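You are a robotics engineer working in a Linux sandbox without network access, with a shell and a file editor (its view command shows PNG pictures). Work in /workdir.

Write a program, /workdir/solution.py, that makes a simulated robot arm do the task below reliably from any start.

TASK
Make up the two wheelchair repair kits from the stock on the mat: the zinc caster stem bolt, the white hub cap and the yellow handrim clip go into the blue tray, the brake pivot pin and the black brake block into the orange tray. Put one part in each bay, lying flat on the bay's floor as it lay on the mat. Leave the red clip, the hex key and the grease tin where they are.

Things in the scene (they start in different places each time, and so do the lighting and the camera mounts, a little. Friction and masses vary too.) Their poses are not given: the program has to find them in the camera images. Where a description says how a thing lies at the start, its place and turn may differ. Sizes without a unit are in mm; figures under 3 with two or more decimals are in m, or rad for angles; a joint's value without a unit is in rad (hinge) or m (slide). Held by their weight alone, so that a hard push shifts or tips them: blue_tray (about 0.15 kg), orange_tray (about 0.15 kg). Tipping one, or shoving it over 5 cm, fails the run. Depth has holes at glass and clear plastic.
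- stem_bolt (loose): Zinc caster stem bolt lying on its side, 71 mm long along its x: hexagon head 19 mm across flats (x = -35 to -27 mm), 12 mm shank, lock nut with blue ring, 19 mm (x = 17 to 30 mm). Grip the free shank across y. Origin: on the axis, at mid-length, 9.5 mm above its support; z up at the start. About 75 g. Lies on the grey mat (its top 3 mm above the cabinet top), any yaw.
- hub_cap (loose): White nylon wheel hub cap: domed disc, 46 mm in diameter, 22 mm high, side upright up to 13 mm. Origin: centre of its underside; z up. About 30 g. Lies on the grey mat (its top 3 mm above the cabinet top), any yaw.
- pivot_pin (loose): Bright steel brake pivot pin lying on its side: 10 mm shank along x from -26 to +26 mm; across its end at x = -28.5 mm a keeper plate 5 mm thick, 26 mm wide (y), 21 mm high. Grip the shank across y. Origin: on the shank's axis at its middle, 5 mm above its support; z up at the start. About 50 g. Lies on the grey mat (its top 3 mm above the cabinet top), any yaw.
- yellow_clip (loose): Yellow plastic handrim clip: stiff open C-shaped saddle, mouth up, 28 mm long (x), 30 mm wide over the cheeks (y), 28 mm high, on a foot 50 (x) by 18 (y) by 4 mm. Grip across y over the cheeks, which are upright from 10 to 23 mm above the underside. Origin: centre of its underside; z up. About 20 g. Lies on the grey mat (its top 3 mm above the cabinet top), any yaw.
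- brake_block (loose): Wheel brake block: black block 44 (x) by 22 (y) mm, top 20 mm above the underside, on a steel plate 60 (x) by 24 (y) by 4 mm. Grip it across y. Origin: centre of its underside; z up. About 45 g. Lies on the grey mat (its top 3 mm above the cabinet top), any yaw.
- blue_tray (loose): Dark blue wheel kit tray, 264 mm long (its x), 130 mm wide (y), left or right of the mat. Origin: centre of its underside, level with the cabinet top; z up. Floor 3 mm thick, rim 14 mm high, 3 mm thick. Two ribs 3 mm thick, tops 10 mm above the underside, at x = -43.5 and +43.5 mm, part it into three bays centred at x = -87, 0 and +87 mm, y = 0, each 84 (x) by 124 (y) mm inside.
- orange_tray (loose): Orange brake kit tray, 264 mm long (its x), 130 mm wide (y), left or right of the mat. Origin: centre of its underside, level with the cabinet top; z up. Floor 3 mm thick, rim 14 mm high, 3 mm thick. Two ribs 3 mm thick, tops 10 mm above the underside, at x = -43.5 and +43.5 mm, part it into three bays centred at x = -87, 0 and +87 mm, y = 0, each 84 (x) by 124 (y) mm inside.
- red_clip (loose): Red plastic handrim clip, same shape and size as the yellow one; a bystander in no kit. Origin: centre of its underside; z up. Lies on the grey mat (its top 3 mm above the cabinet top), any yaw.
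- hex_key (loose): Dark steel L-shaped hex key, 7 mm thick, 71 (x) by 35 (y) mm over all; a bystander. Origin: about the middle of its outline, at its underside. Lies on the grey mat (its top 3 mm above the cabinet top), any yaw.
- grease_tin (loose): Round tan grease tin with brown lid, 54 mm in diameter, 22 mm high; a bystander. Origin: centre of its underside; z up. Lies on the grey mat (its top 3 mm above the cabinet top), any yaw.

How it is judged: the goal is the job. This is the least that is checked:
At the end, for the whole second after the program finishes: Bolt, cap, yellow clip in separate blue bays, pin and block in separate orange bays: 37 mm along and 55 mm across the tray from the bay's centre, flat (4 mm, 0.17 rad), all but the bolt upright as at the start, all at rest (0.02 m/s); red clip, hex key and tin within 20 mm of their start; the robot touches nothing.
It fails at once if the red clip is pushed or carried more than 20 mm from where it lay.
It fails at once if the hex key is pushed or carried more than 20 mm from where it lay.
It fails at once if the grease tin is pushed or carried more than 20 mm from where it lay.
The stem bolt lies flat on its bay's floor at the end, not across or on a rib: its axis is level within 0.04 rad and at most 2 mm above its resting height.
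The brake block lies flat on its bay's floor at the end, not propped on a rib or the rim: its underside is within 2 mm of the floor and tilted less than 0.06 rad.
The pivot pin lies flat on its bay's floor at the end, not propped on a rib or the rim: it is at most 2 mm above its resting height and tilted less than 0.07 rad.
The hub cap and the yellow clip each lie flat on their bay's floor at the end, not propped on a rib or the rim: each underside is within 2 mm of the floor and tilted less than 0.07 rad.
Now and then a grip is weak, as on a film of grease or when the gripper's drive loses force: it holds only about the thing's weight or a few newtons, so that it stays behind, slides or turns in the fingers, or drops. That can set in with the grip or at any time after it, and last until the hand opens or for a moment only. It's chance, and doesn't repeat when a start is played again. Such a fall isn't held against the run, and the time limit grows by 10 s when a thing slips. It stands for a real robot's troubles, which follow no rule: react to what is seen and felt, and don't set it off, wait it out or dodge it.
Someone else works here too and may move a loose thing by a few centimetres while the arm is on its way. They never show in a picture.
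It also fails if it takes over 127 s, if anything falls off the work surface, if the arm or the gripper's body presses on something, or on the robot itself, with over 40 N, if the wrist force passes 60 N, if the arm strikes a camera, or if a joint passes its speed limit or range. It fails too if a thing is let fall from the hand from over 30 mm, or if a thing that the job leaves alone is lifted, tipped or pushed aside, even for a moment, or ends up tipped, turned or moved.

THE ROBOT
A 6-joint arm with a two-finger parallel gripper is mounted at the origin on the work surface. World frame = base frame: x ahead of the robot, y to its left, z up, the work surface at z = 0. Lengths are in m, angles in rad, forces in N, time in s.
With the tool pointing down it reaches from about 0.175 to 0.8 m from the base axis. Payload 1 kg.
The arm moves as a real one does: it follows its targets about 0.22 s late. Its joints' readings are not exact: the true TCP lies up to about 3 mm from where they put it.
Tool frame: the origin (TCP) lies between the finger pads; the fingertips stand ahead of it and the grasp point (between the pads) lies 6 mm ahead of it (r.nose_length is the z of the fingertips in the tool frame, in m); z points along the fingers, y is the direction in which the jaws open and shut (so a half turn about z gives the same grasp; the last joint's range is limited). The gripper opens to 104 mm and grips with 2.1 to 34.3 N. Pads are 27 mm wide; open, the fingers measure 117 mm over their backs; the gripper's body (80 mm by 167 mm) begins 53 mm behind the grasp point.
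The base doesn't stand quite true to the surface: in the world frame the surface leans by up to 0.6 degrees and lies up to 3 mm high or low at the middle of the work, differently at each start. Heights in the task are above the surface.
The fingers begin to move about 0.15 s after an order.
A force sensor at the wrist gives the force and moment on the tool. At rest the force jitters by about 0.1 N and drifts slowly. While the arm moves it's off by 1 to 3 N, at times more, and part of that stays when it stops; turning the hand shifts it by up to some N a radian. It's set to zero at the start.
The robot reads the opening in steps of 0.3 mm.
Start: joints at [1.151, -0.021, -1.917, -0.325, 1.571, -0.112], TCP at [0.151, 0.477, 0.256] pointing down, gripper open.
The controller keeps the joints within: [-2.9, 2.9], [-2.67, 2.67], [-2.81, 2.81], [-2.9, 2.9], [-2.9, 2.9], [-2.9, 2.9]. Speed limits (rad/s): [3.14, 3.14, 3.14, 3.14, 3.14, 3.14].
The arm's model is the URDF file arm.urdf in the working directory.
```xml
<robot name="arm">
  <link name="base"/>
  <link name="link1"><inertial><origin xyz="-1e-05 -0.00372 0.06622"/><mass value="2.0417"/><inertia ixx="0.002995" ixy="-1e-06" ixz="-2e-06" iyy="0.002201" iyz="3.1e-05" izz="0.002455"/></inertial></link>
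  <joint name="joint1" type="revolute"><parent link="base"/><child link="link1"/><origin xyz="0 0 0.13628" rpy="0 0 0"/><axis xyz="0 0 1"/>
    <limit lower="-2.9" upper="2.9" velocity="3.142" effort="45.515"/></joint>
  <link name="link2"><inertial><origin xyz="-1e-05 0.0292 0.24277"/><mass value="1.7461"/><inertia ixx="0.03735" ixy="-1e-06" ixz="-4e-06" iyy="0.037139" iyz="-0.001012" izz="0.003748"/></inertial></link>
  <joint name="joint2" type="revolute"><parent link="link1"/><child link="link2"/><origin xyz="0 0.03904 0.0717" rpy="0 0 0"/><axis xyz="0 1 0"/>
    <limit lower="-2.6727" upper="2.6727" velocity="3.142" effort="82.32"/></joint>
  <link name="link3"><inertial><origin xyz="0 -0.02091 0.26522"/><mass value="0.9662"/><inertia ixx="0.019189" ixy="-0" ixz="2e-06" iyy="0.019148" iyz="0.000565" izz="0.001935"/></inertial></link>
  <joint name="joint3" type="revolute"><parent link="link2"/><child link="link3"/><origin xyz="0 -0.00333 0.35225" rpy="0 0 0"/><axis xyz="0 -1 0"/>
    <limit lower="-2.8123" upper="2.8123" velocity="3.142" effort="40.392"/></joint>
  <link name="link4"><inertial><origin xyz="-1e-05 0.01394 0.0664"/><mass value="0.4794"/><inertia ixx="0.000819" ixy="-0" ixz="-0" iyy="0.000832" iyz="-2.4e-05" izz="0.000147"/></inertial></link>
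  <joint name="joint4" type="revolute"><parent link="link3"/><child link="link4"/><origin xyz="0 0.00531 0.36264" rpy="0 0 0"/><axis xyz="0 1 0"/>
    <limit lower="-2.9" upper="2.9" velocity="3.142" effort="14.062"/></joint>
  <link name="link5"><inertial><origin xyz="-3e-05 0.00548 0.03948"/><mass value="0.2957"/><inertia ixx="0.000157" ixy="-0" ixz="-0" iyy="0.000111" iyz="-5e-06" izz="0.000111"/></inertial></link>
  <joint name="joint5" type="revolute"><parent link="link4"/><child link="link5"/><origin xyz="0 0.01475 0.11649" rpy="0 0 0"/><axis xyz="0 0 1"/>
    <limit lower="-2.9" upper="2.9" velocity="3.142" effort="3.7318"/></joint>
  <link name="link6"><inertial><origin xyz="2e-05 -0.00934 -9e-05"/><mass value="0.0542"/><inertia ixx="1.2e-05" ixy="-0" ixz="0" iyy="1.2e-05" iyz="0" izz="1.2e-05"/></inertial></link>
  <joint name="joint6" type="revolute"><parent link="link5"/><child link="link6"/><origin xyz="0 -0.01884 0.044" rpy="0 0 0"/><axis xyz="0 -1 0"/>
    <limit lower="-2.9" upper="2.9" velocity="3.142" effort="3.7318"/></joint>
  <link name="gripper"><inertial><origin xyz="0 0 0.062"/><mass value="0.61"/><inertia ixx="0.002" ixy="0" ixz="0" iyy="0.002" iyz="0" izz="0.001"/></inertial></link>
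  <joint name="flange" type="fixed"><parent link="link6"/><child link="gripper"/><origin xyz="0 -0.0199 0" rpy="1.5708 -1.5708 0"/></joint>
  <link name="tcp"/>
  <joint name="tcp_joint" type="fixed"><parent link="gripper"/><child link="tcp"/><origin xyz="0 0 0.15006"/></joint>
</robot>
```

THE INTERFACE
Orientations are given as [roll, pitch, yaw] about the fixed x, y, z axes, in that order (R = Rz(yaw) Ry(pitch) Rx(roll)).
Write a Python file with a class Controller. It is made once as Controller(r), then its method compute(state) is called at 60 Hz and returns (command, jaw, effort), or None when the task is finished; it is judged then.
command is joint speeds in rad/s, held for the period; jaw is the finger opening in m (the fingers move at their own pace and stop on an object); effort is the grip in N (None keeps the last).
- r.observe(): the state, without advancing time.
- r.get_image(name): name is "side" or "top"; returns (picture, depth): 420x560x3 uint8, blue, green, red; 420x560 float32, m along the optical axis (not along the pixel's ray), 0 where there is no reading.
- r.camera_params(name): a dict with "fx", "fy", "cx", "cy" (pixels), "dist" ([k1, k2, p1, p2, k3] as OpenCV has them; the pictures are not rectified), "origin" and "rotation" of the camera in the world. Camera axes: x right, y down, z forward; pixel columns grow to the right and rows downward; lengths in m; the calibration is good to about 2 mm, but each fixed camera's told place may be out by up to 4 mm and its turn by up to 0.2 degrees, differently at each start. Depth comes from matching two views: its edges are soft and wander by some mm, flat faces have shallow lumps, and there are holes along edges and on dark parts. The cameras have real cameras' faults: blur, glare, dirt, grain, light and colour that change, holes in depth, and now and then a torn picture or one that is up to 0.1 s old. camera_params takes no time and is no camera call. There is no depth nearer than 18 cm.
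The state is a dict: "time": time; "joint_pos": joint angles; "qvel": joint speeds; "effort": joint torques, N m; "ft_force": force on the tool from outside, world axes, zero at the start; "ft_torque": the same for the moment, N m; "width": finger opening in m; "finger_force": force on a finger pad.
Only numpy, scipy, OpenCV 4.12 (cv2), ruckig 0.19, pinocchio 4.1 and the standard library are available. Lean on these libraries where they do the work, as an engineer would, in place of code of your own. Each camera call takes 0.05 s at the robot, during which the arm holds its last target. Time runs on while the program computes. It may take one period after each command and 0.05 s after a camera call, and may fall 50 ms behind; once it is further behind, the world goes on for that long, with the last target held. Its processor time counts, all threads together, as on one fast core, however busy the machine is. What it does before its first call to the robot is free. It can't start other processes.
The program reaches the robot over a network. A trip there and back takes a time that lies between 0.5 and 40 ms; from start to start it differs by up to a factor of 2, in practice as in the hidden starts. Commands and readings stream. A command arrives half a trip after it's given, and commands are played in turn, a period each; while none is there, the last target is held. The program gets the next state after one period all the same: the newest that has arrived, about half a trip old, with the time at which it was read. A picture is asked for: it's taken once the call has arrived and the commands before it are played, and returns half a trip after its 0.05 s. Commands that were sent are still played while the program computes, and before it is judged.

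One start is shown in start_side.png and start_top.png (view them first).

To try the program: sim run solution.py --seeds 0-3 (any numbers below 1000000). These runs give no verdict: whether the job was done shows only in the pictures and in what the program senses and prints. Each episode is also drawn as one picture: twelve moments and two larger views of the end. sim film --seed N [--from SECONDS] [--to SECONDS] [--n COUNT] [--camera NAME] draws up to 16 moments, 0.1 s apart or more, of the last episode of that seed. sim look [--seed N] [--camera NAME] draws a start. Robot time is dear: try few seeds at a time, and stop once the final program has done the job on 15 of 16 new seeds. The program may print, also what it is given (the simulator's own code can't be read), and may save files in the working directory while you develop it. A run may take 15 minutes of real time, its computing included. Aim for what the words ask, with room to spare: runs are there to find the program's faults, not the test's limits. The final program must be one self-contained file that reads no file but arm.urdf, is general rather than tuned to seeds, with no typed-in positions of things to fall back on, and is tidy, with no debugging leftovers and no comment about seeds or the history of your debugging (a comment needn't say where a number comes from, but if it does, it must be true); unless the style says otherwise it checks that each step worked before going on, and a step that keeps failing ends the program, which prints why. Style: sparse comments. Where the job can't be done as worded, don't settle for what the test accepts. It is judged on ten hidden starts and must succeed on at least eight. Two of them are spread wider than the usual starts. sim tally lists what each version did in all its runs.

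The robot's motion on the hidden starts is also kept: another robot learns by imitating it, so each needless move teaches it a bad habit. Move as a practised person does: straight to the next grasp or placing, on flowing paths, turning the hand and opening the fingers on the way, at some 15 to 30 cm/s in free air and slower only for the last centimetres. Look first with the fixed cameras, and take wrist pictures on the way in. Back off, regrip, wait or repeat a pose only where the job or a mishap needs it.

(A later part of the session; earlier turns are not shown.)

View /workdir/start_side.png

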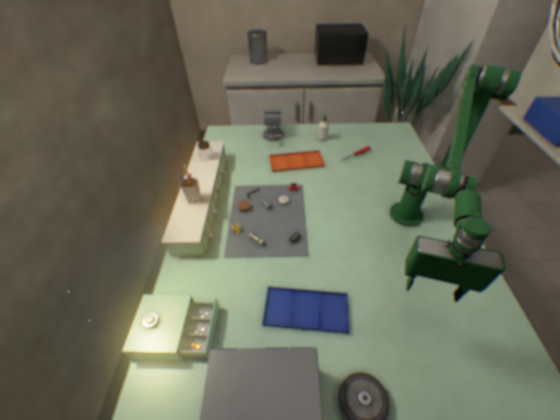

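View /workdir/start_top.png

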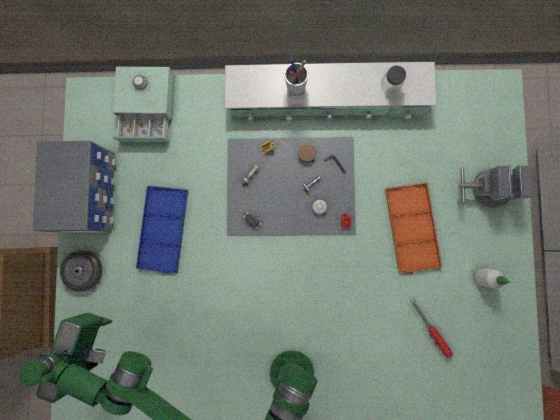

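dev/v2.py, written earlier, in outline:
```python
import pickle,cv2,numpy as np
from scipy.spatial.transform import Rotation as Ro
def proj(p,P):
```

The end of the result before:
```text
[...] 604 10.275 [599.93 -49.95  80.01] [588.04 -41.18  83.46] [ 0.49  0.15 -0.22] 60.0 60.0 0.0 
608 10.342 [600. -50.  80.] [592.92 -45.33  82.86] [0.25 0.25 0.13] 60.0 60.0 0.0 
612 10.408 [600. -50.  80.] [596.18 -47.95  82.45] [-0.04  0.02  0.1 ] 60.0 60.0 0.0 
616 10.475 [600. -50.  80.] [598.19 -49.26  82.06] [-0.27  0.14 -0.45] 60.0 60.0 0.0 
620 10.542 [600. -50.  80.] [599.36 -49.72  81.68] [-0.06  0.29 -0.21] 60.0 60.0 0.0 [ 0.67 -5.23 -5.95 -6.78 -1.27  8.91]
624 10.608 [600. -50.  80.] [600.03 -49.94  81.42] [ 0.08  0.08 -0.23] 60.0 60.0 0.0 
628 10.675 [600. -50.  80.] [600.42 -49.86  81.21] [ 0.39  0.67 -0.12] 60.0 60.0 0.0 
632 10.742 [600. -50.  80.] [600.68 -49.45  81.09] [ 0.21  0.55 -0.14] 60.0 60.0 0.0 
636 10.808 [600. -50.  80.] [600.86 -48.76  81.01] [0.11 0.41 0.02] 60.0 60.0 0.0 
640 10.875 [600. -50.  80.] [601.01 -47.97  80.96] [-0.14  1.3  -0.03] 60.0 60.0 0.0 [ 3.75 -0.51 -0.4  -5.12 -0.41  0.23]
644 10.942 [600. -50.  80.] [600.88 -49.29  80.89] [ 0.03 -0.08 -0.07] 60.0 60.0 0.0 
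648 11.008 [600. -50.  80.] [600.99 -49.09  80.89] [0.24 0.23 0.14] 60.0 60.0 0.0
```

```bash
cd /workdir; cat > dev/v4.py <<'E'
import sys; sys.path.insert(0,'dev')
from v2 import *
L,im,P=pickle.load(open('data/dyn.pkl','rb'))
cv2.imwrite('pics/a.png',np.vstack([np.hstack([cv2.resize(i[1][0][60:340,130:470],None,fx=1.9,fy=1.9,interpolation=cv2.INTER_CUBIC) for i in im[k::2]]) for k in (0,1)]))
for n,k in (('top',0),('side',1)):
  rows=[]
  for s in range(20):
    d=pickle.load(open(f'data/s{s}.pkl','rb'))
    X,Y=np.meshgrid(np.arange(.74,.40,-.0011),np.arange(.21,-.21,-.0011),indexing='ij'); P=np.dstack([X,Y,0*X+.012])
    i=np.mean([a for a,b in d[n]],0).astype('f4')
    u,v=proj(d[n+'_p'],P); o=cv2.remap(i,u,v,cv2.INTER_CUBIC); o=o/np.median(o.reshape(-1,3),0)*110
    rows.append(np.clip(110+(o-110)*1.5,0,255).astype('u1'))
  cv2.imwrite(f'pics/m{k}.png',np.vstack([np.hstack(rows[i:i+5]) for i in range(0,20,5)]))
E
python3 dev/v4.py
```

View /workdir/pics/a.png

View /workdir/pics/m0.png

View /workdir/pics/m1.png

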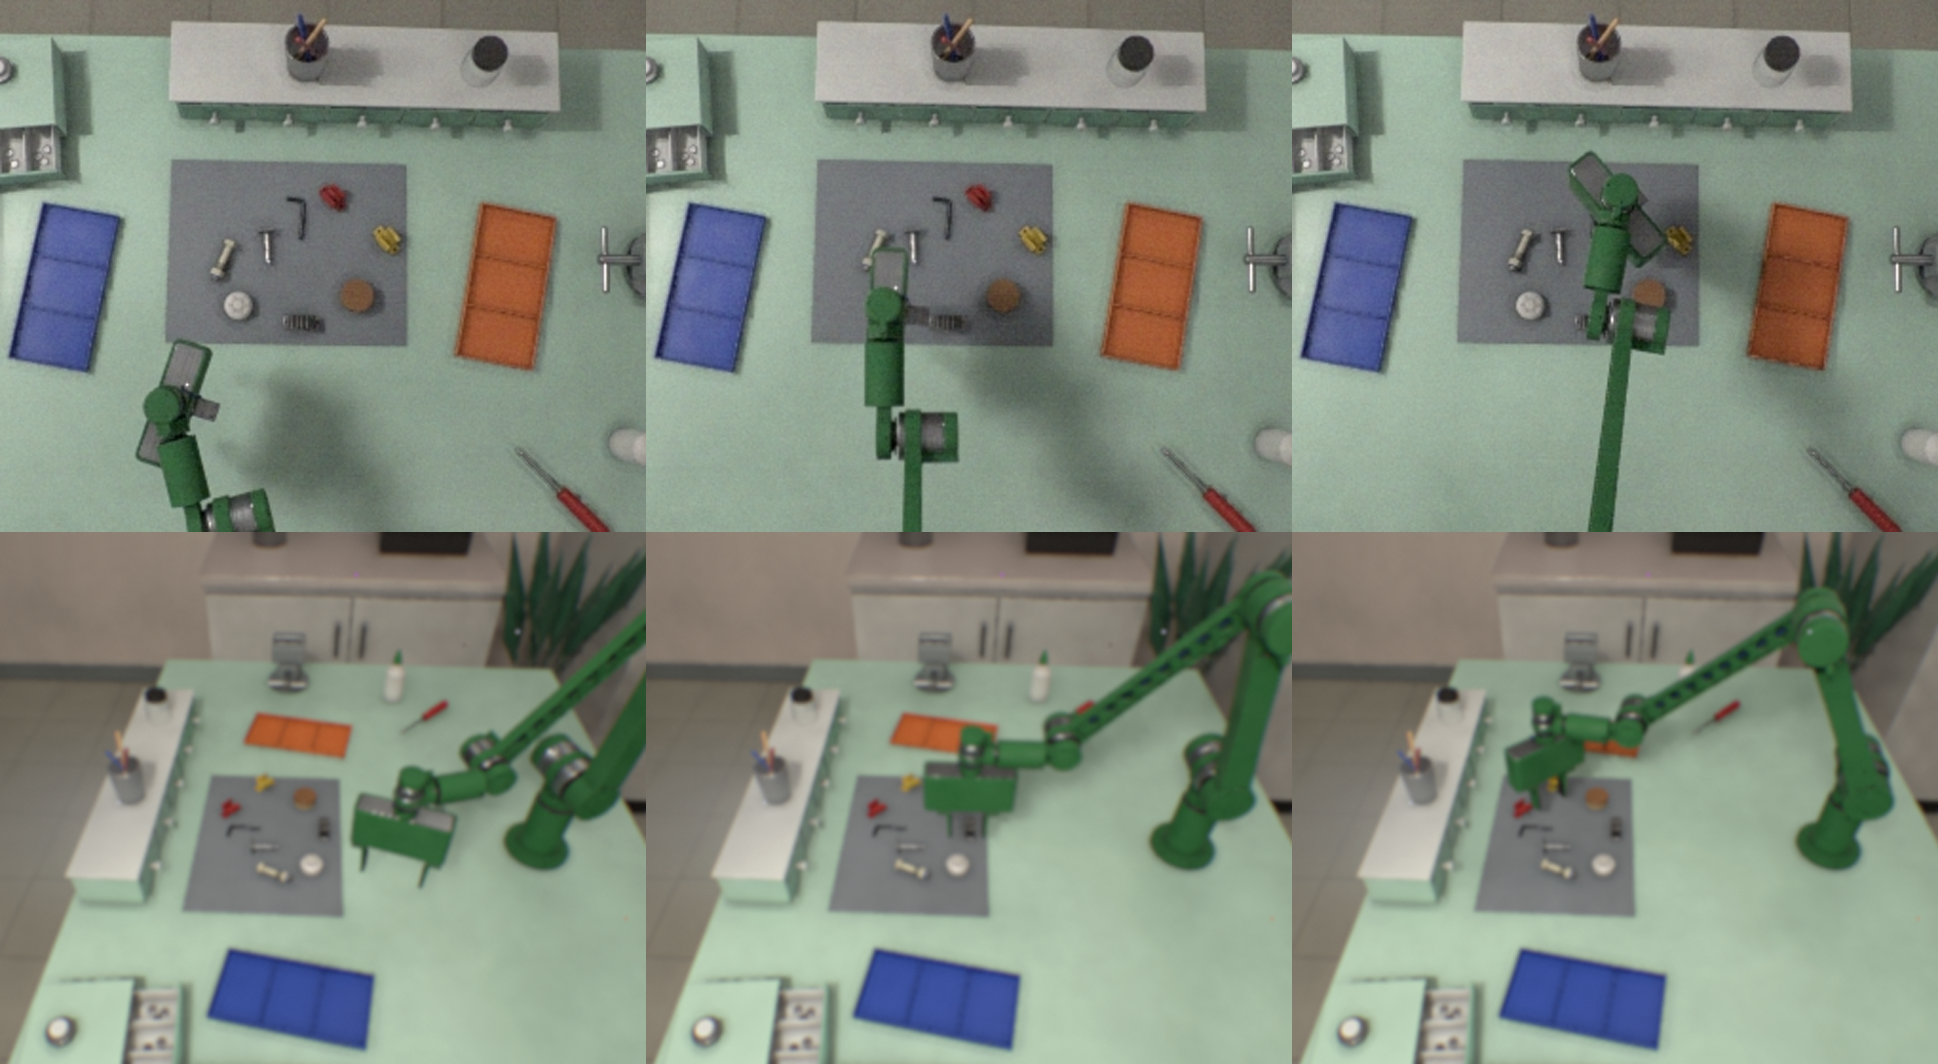

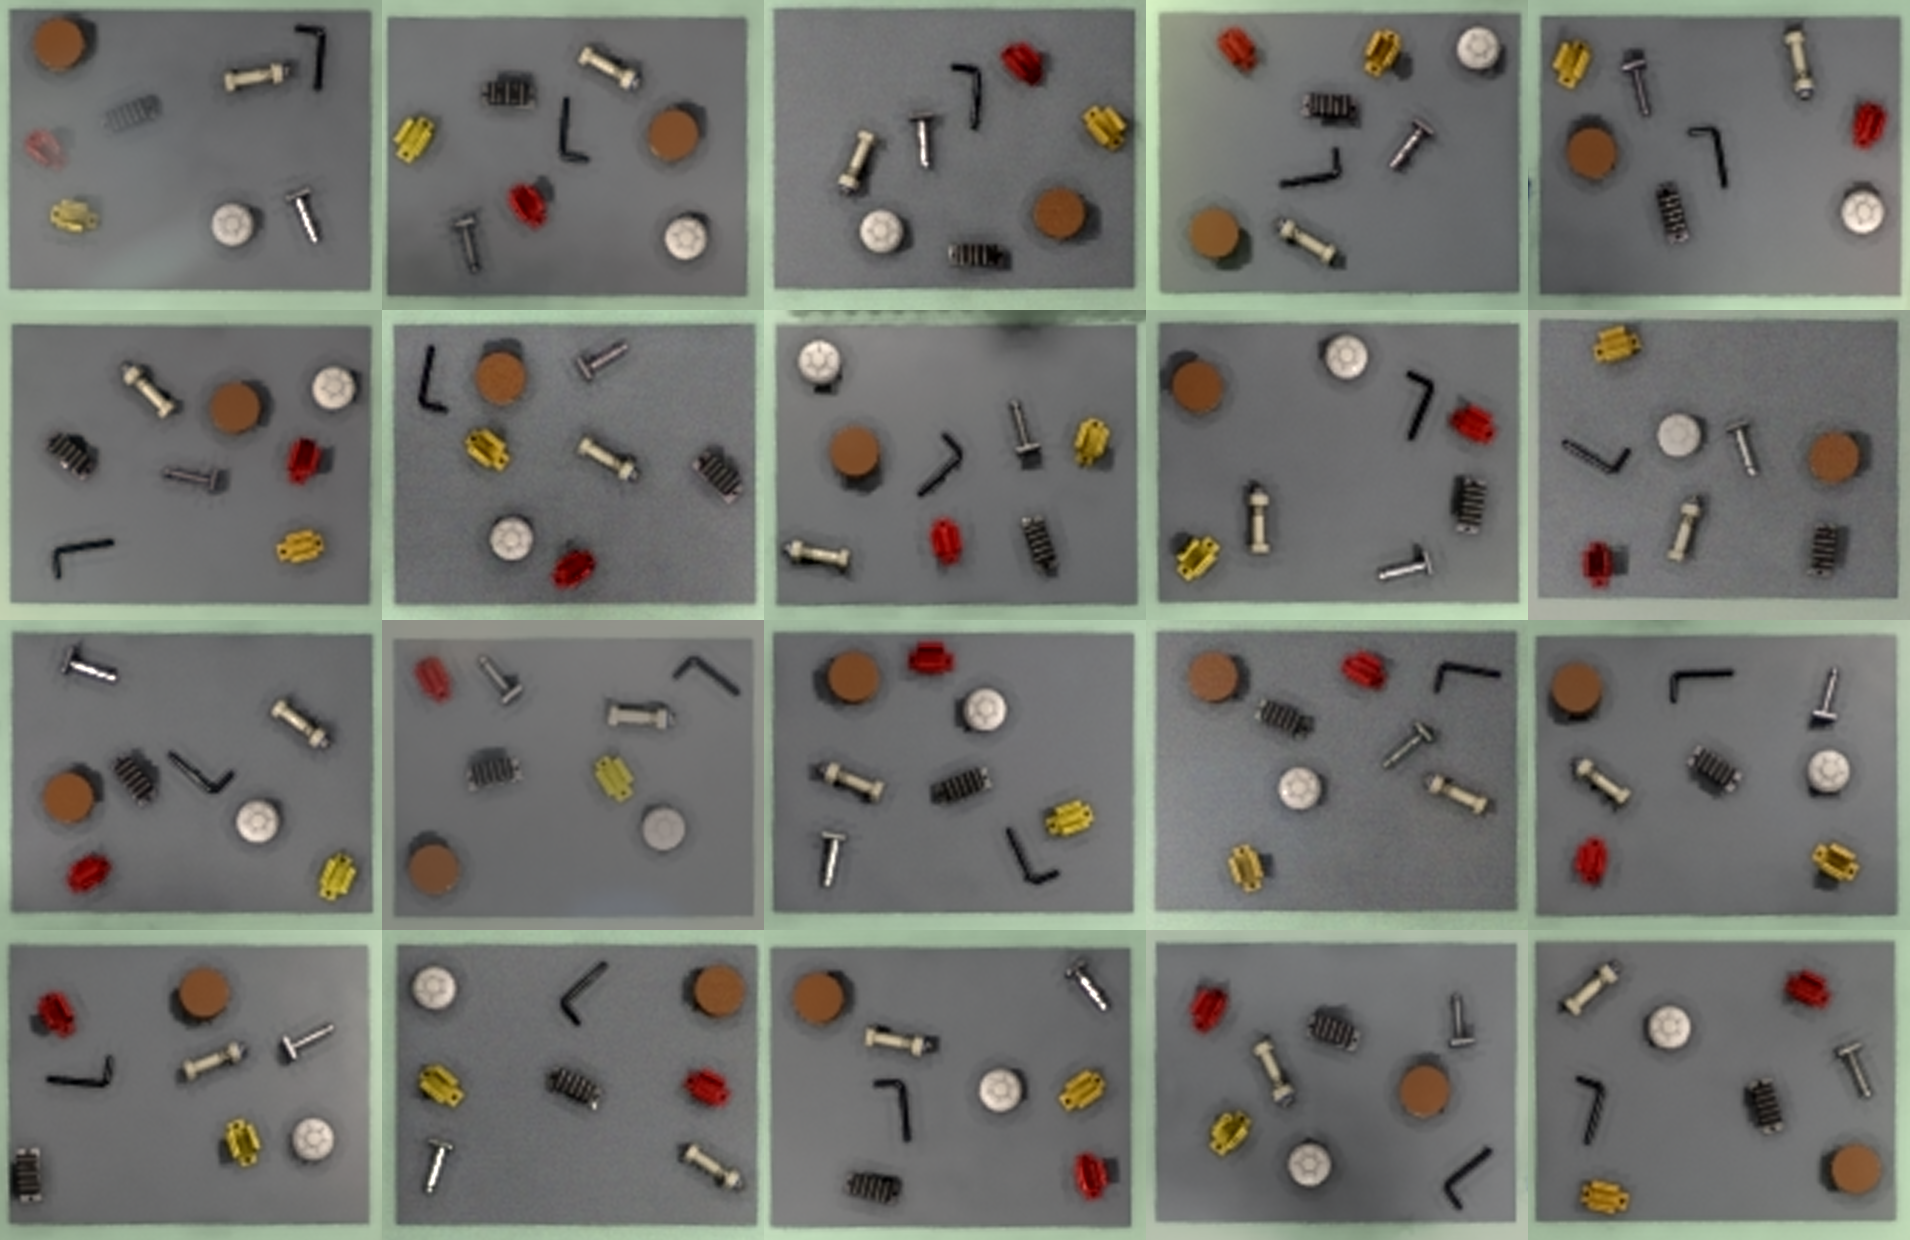

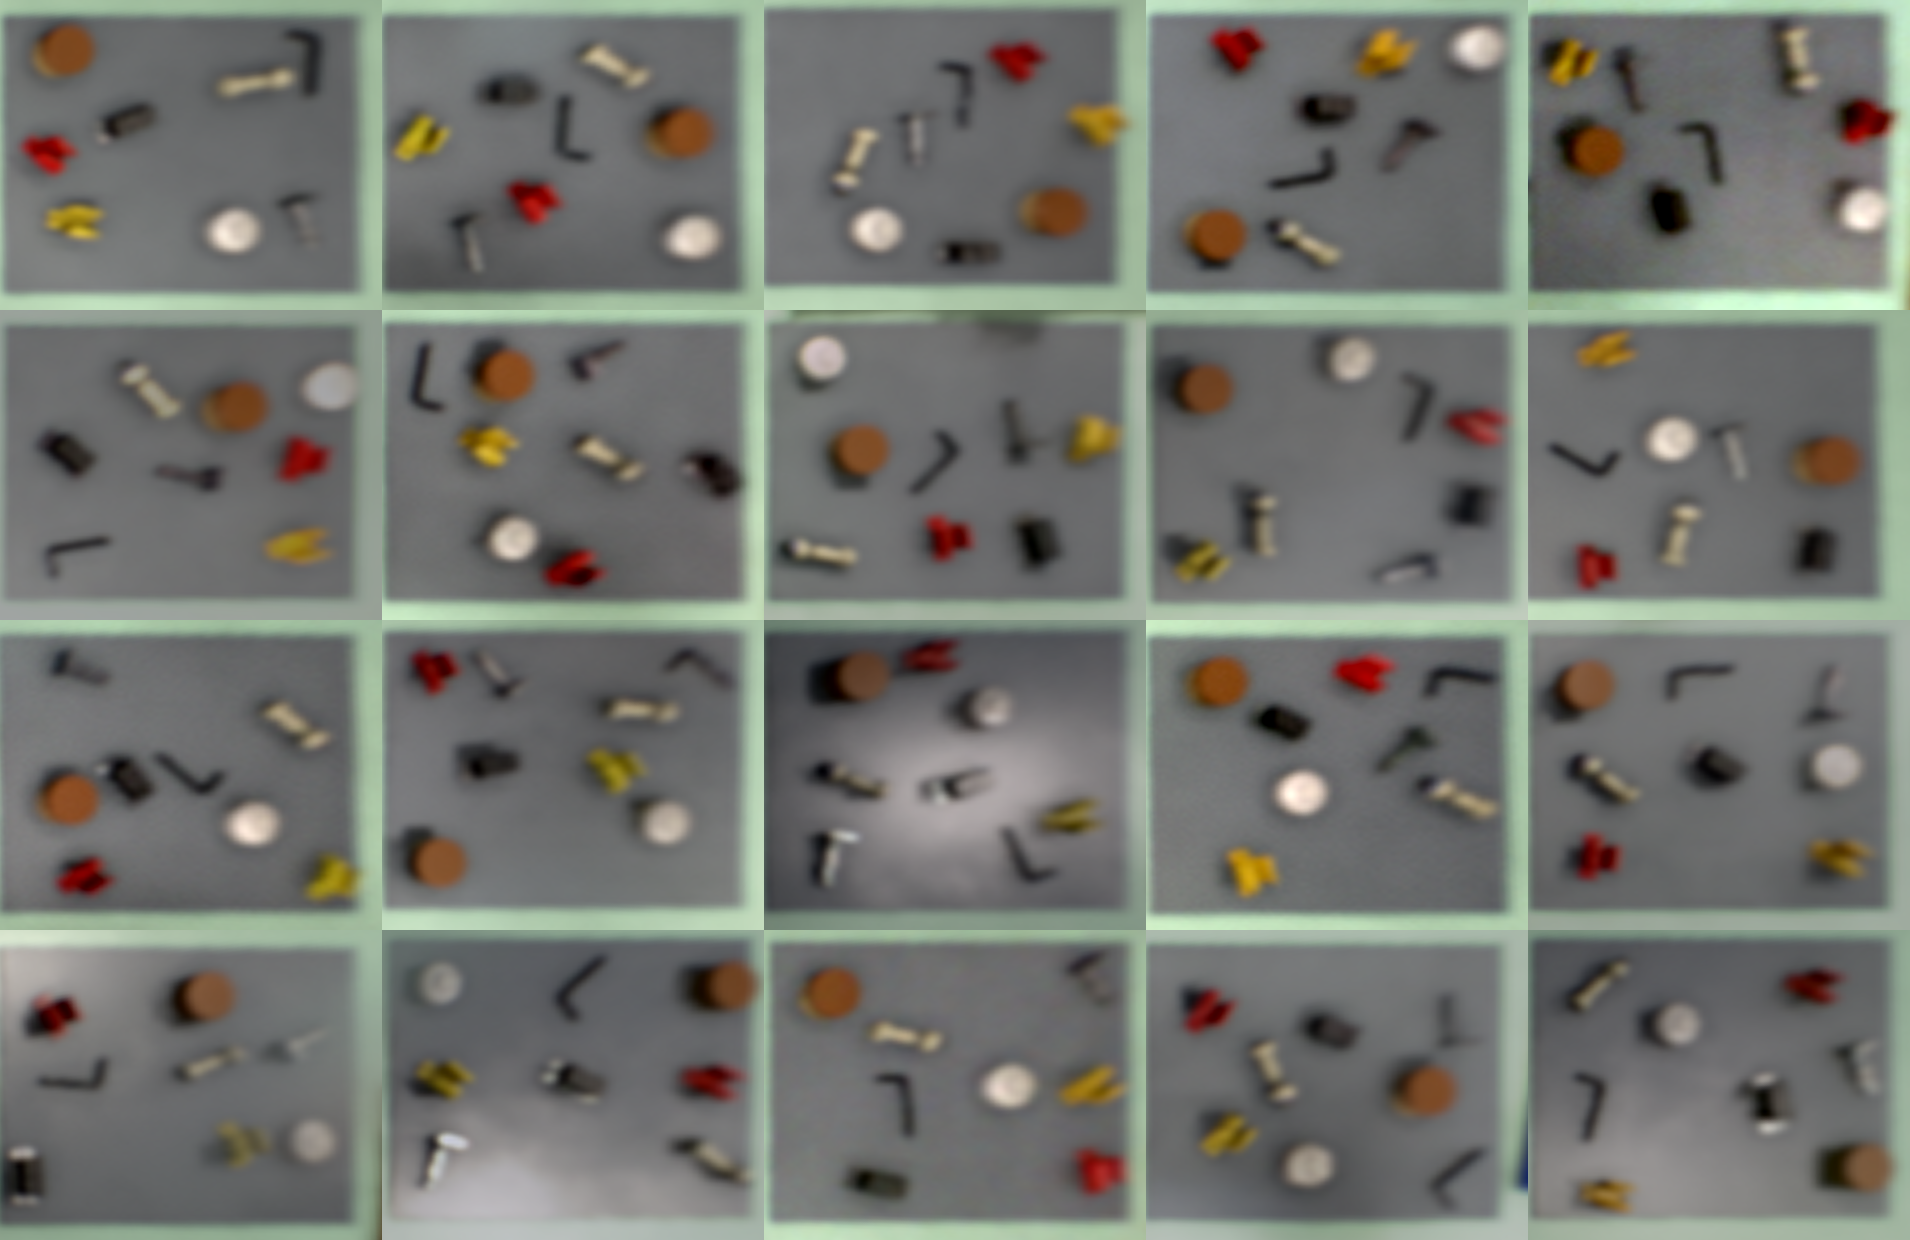

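```bash
cd /workdir; cat > dev/v5.py <<'E'
import sys; sys.path.insert(0,'dev')
from v2 import *
np.set_printoptions(precision=1,suppress=True,linewidth=200)
out=[]
for s in range(20):
    d=pickle.load(open(f'data/s{s}.pkl','rb')); row=[]
    for n in ('top','side'):
        p=d[n+'_p']
        D=np.array([b for a,b in d[n]]); m=(D>0).sum(0); dm=D.sum(0)/np.maximum(m,1)
        C=cloud(p,dm)[m>0]; C=C[(C[:,0]>.15)&(C[:,0]<.78)&(abs(C[:,1])<.5)&(abs(C[:,2])<.02)]
        onmat=(C[:,0]>.41)&(C[:,0]<.73)&(abs(C[:,1])<.2); C[onmat,2]-=.003
        A=np.c_[C[:,0]-.55,C[:,1],np.ones(len(C))]; ok=np.ones(len(C),bool)
        for i in range(6):
            c=np.linalg.lstsq(A[ok],C[ok,2],rcond=None)[0]; ok=abs(A@c-C[:,2])<.004
        X,Y=np.meshgrid(np.arange(.36,.78,.001),np.arange(-.24,.24,.001),indexing='ij'); P=np.dstack([X,Y,(X-.55)*c[0]+Y*c[1]+c[2]+.002])
        i=np.mean([a for a,b in d[n]],0).astype('f4'); u,v=proj(p,P); o=cv2.GaussianBlur(cv2.remap(i,u,v,cv2.INTER_CUBIC)[...,1],(0,0),2)
        gx=np.median(np.gradient(o,axis=0)[80:340,60:420],1); gy=np.median(np.gradient(o,axis=1)[80:340],0)
        x0=360+gx[:100].argmin(); x1=360+320+gx[320:385].argmax(); y0=-240+gy[20:80].argmin()+20; y1=-240+410+gy[410:460].argmax()
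        row+=[*(c*1000),(x0+x1)/2,(y0+y1)/2,x1-x0,y1-y0]
    out.append(row); print(s,np.array(row))
out=np.array(out); print(out.mean(0)); print(out.std(0)); print((out[:,:7]-out[:,7:]).std(0),((out[:,:7]+out[:,7:])/2).std(0))
E
python3 dev/v5.py
```

```text
Traceback (most recent call last):
  File "/workdir/dev/v5.py", line 18, in <module>
    x0=360+gx[:100].argmin(); x1=360+320+gx[320:385].argmax(); y0=-240+gy[20:80].argmin()+20; y1=-240+410+gy[410:460].argmax()
                                         ~~~~~~~~~~~~~~~~~~^^
ValueError: attempt to get argmax of an empty sequence
```

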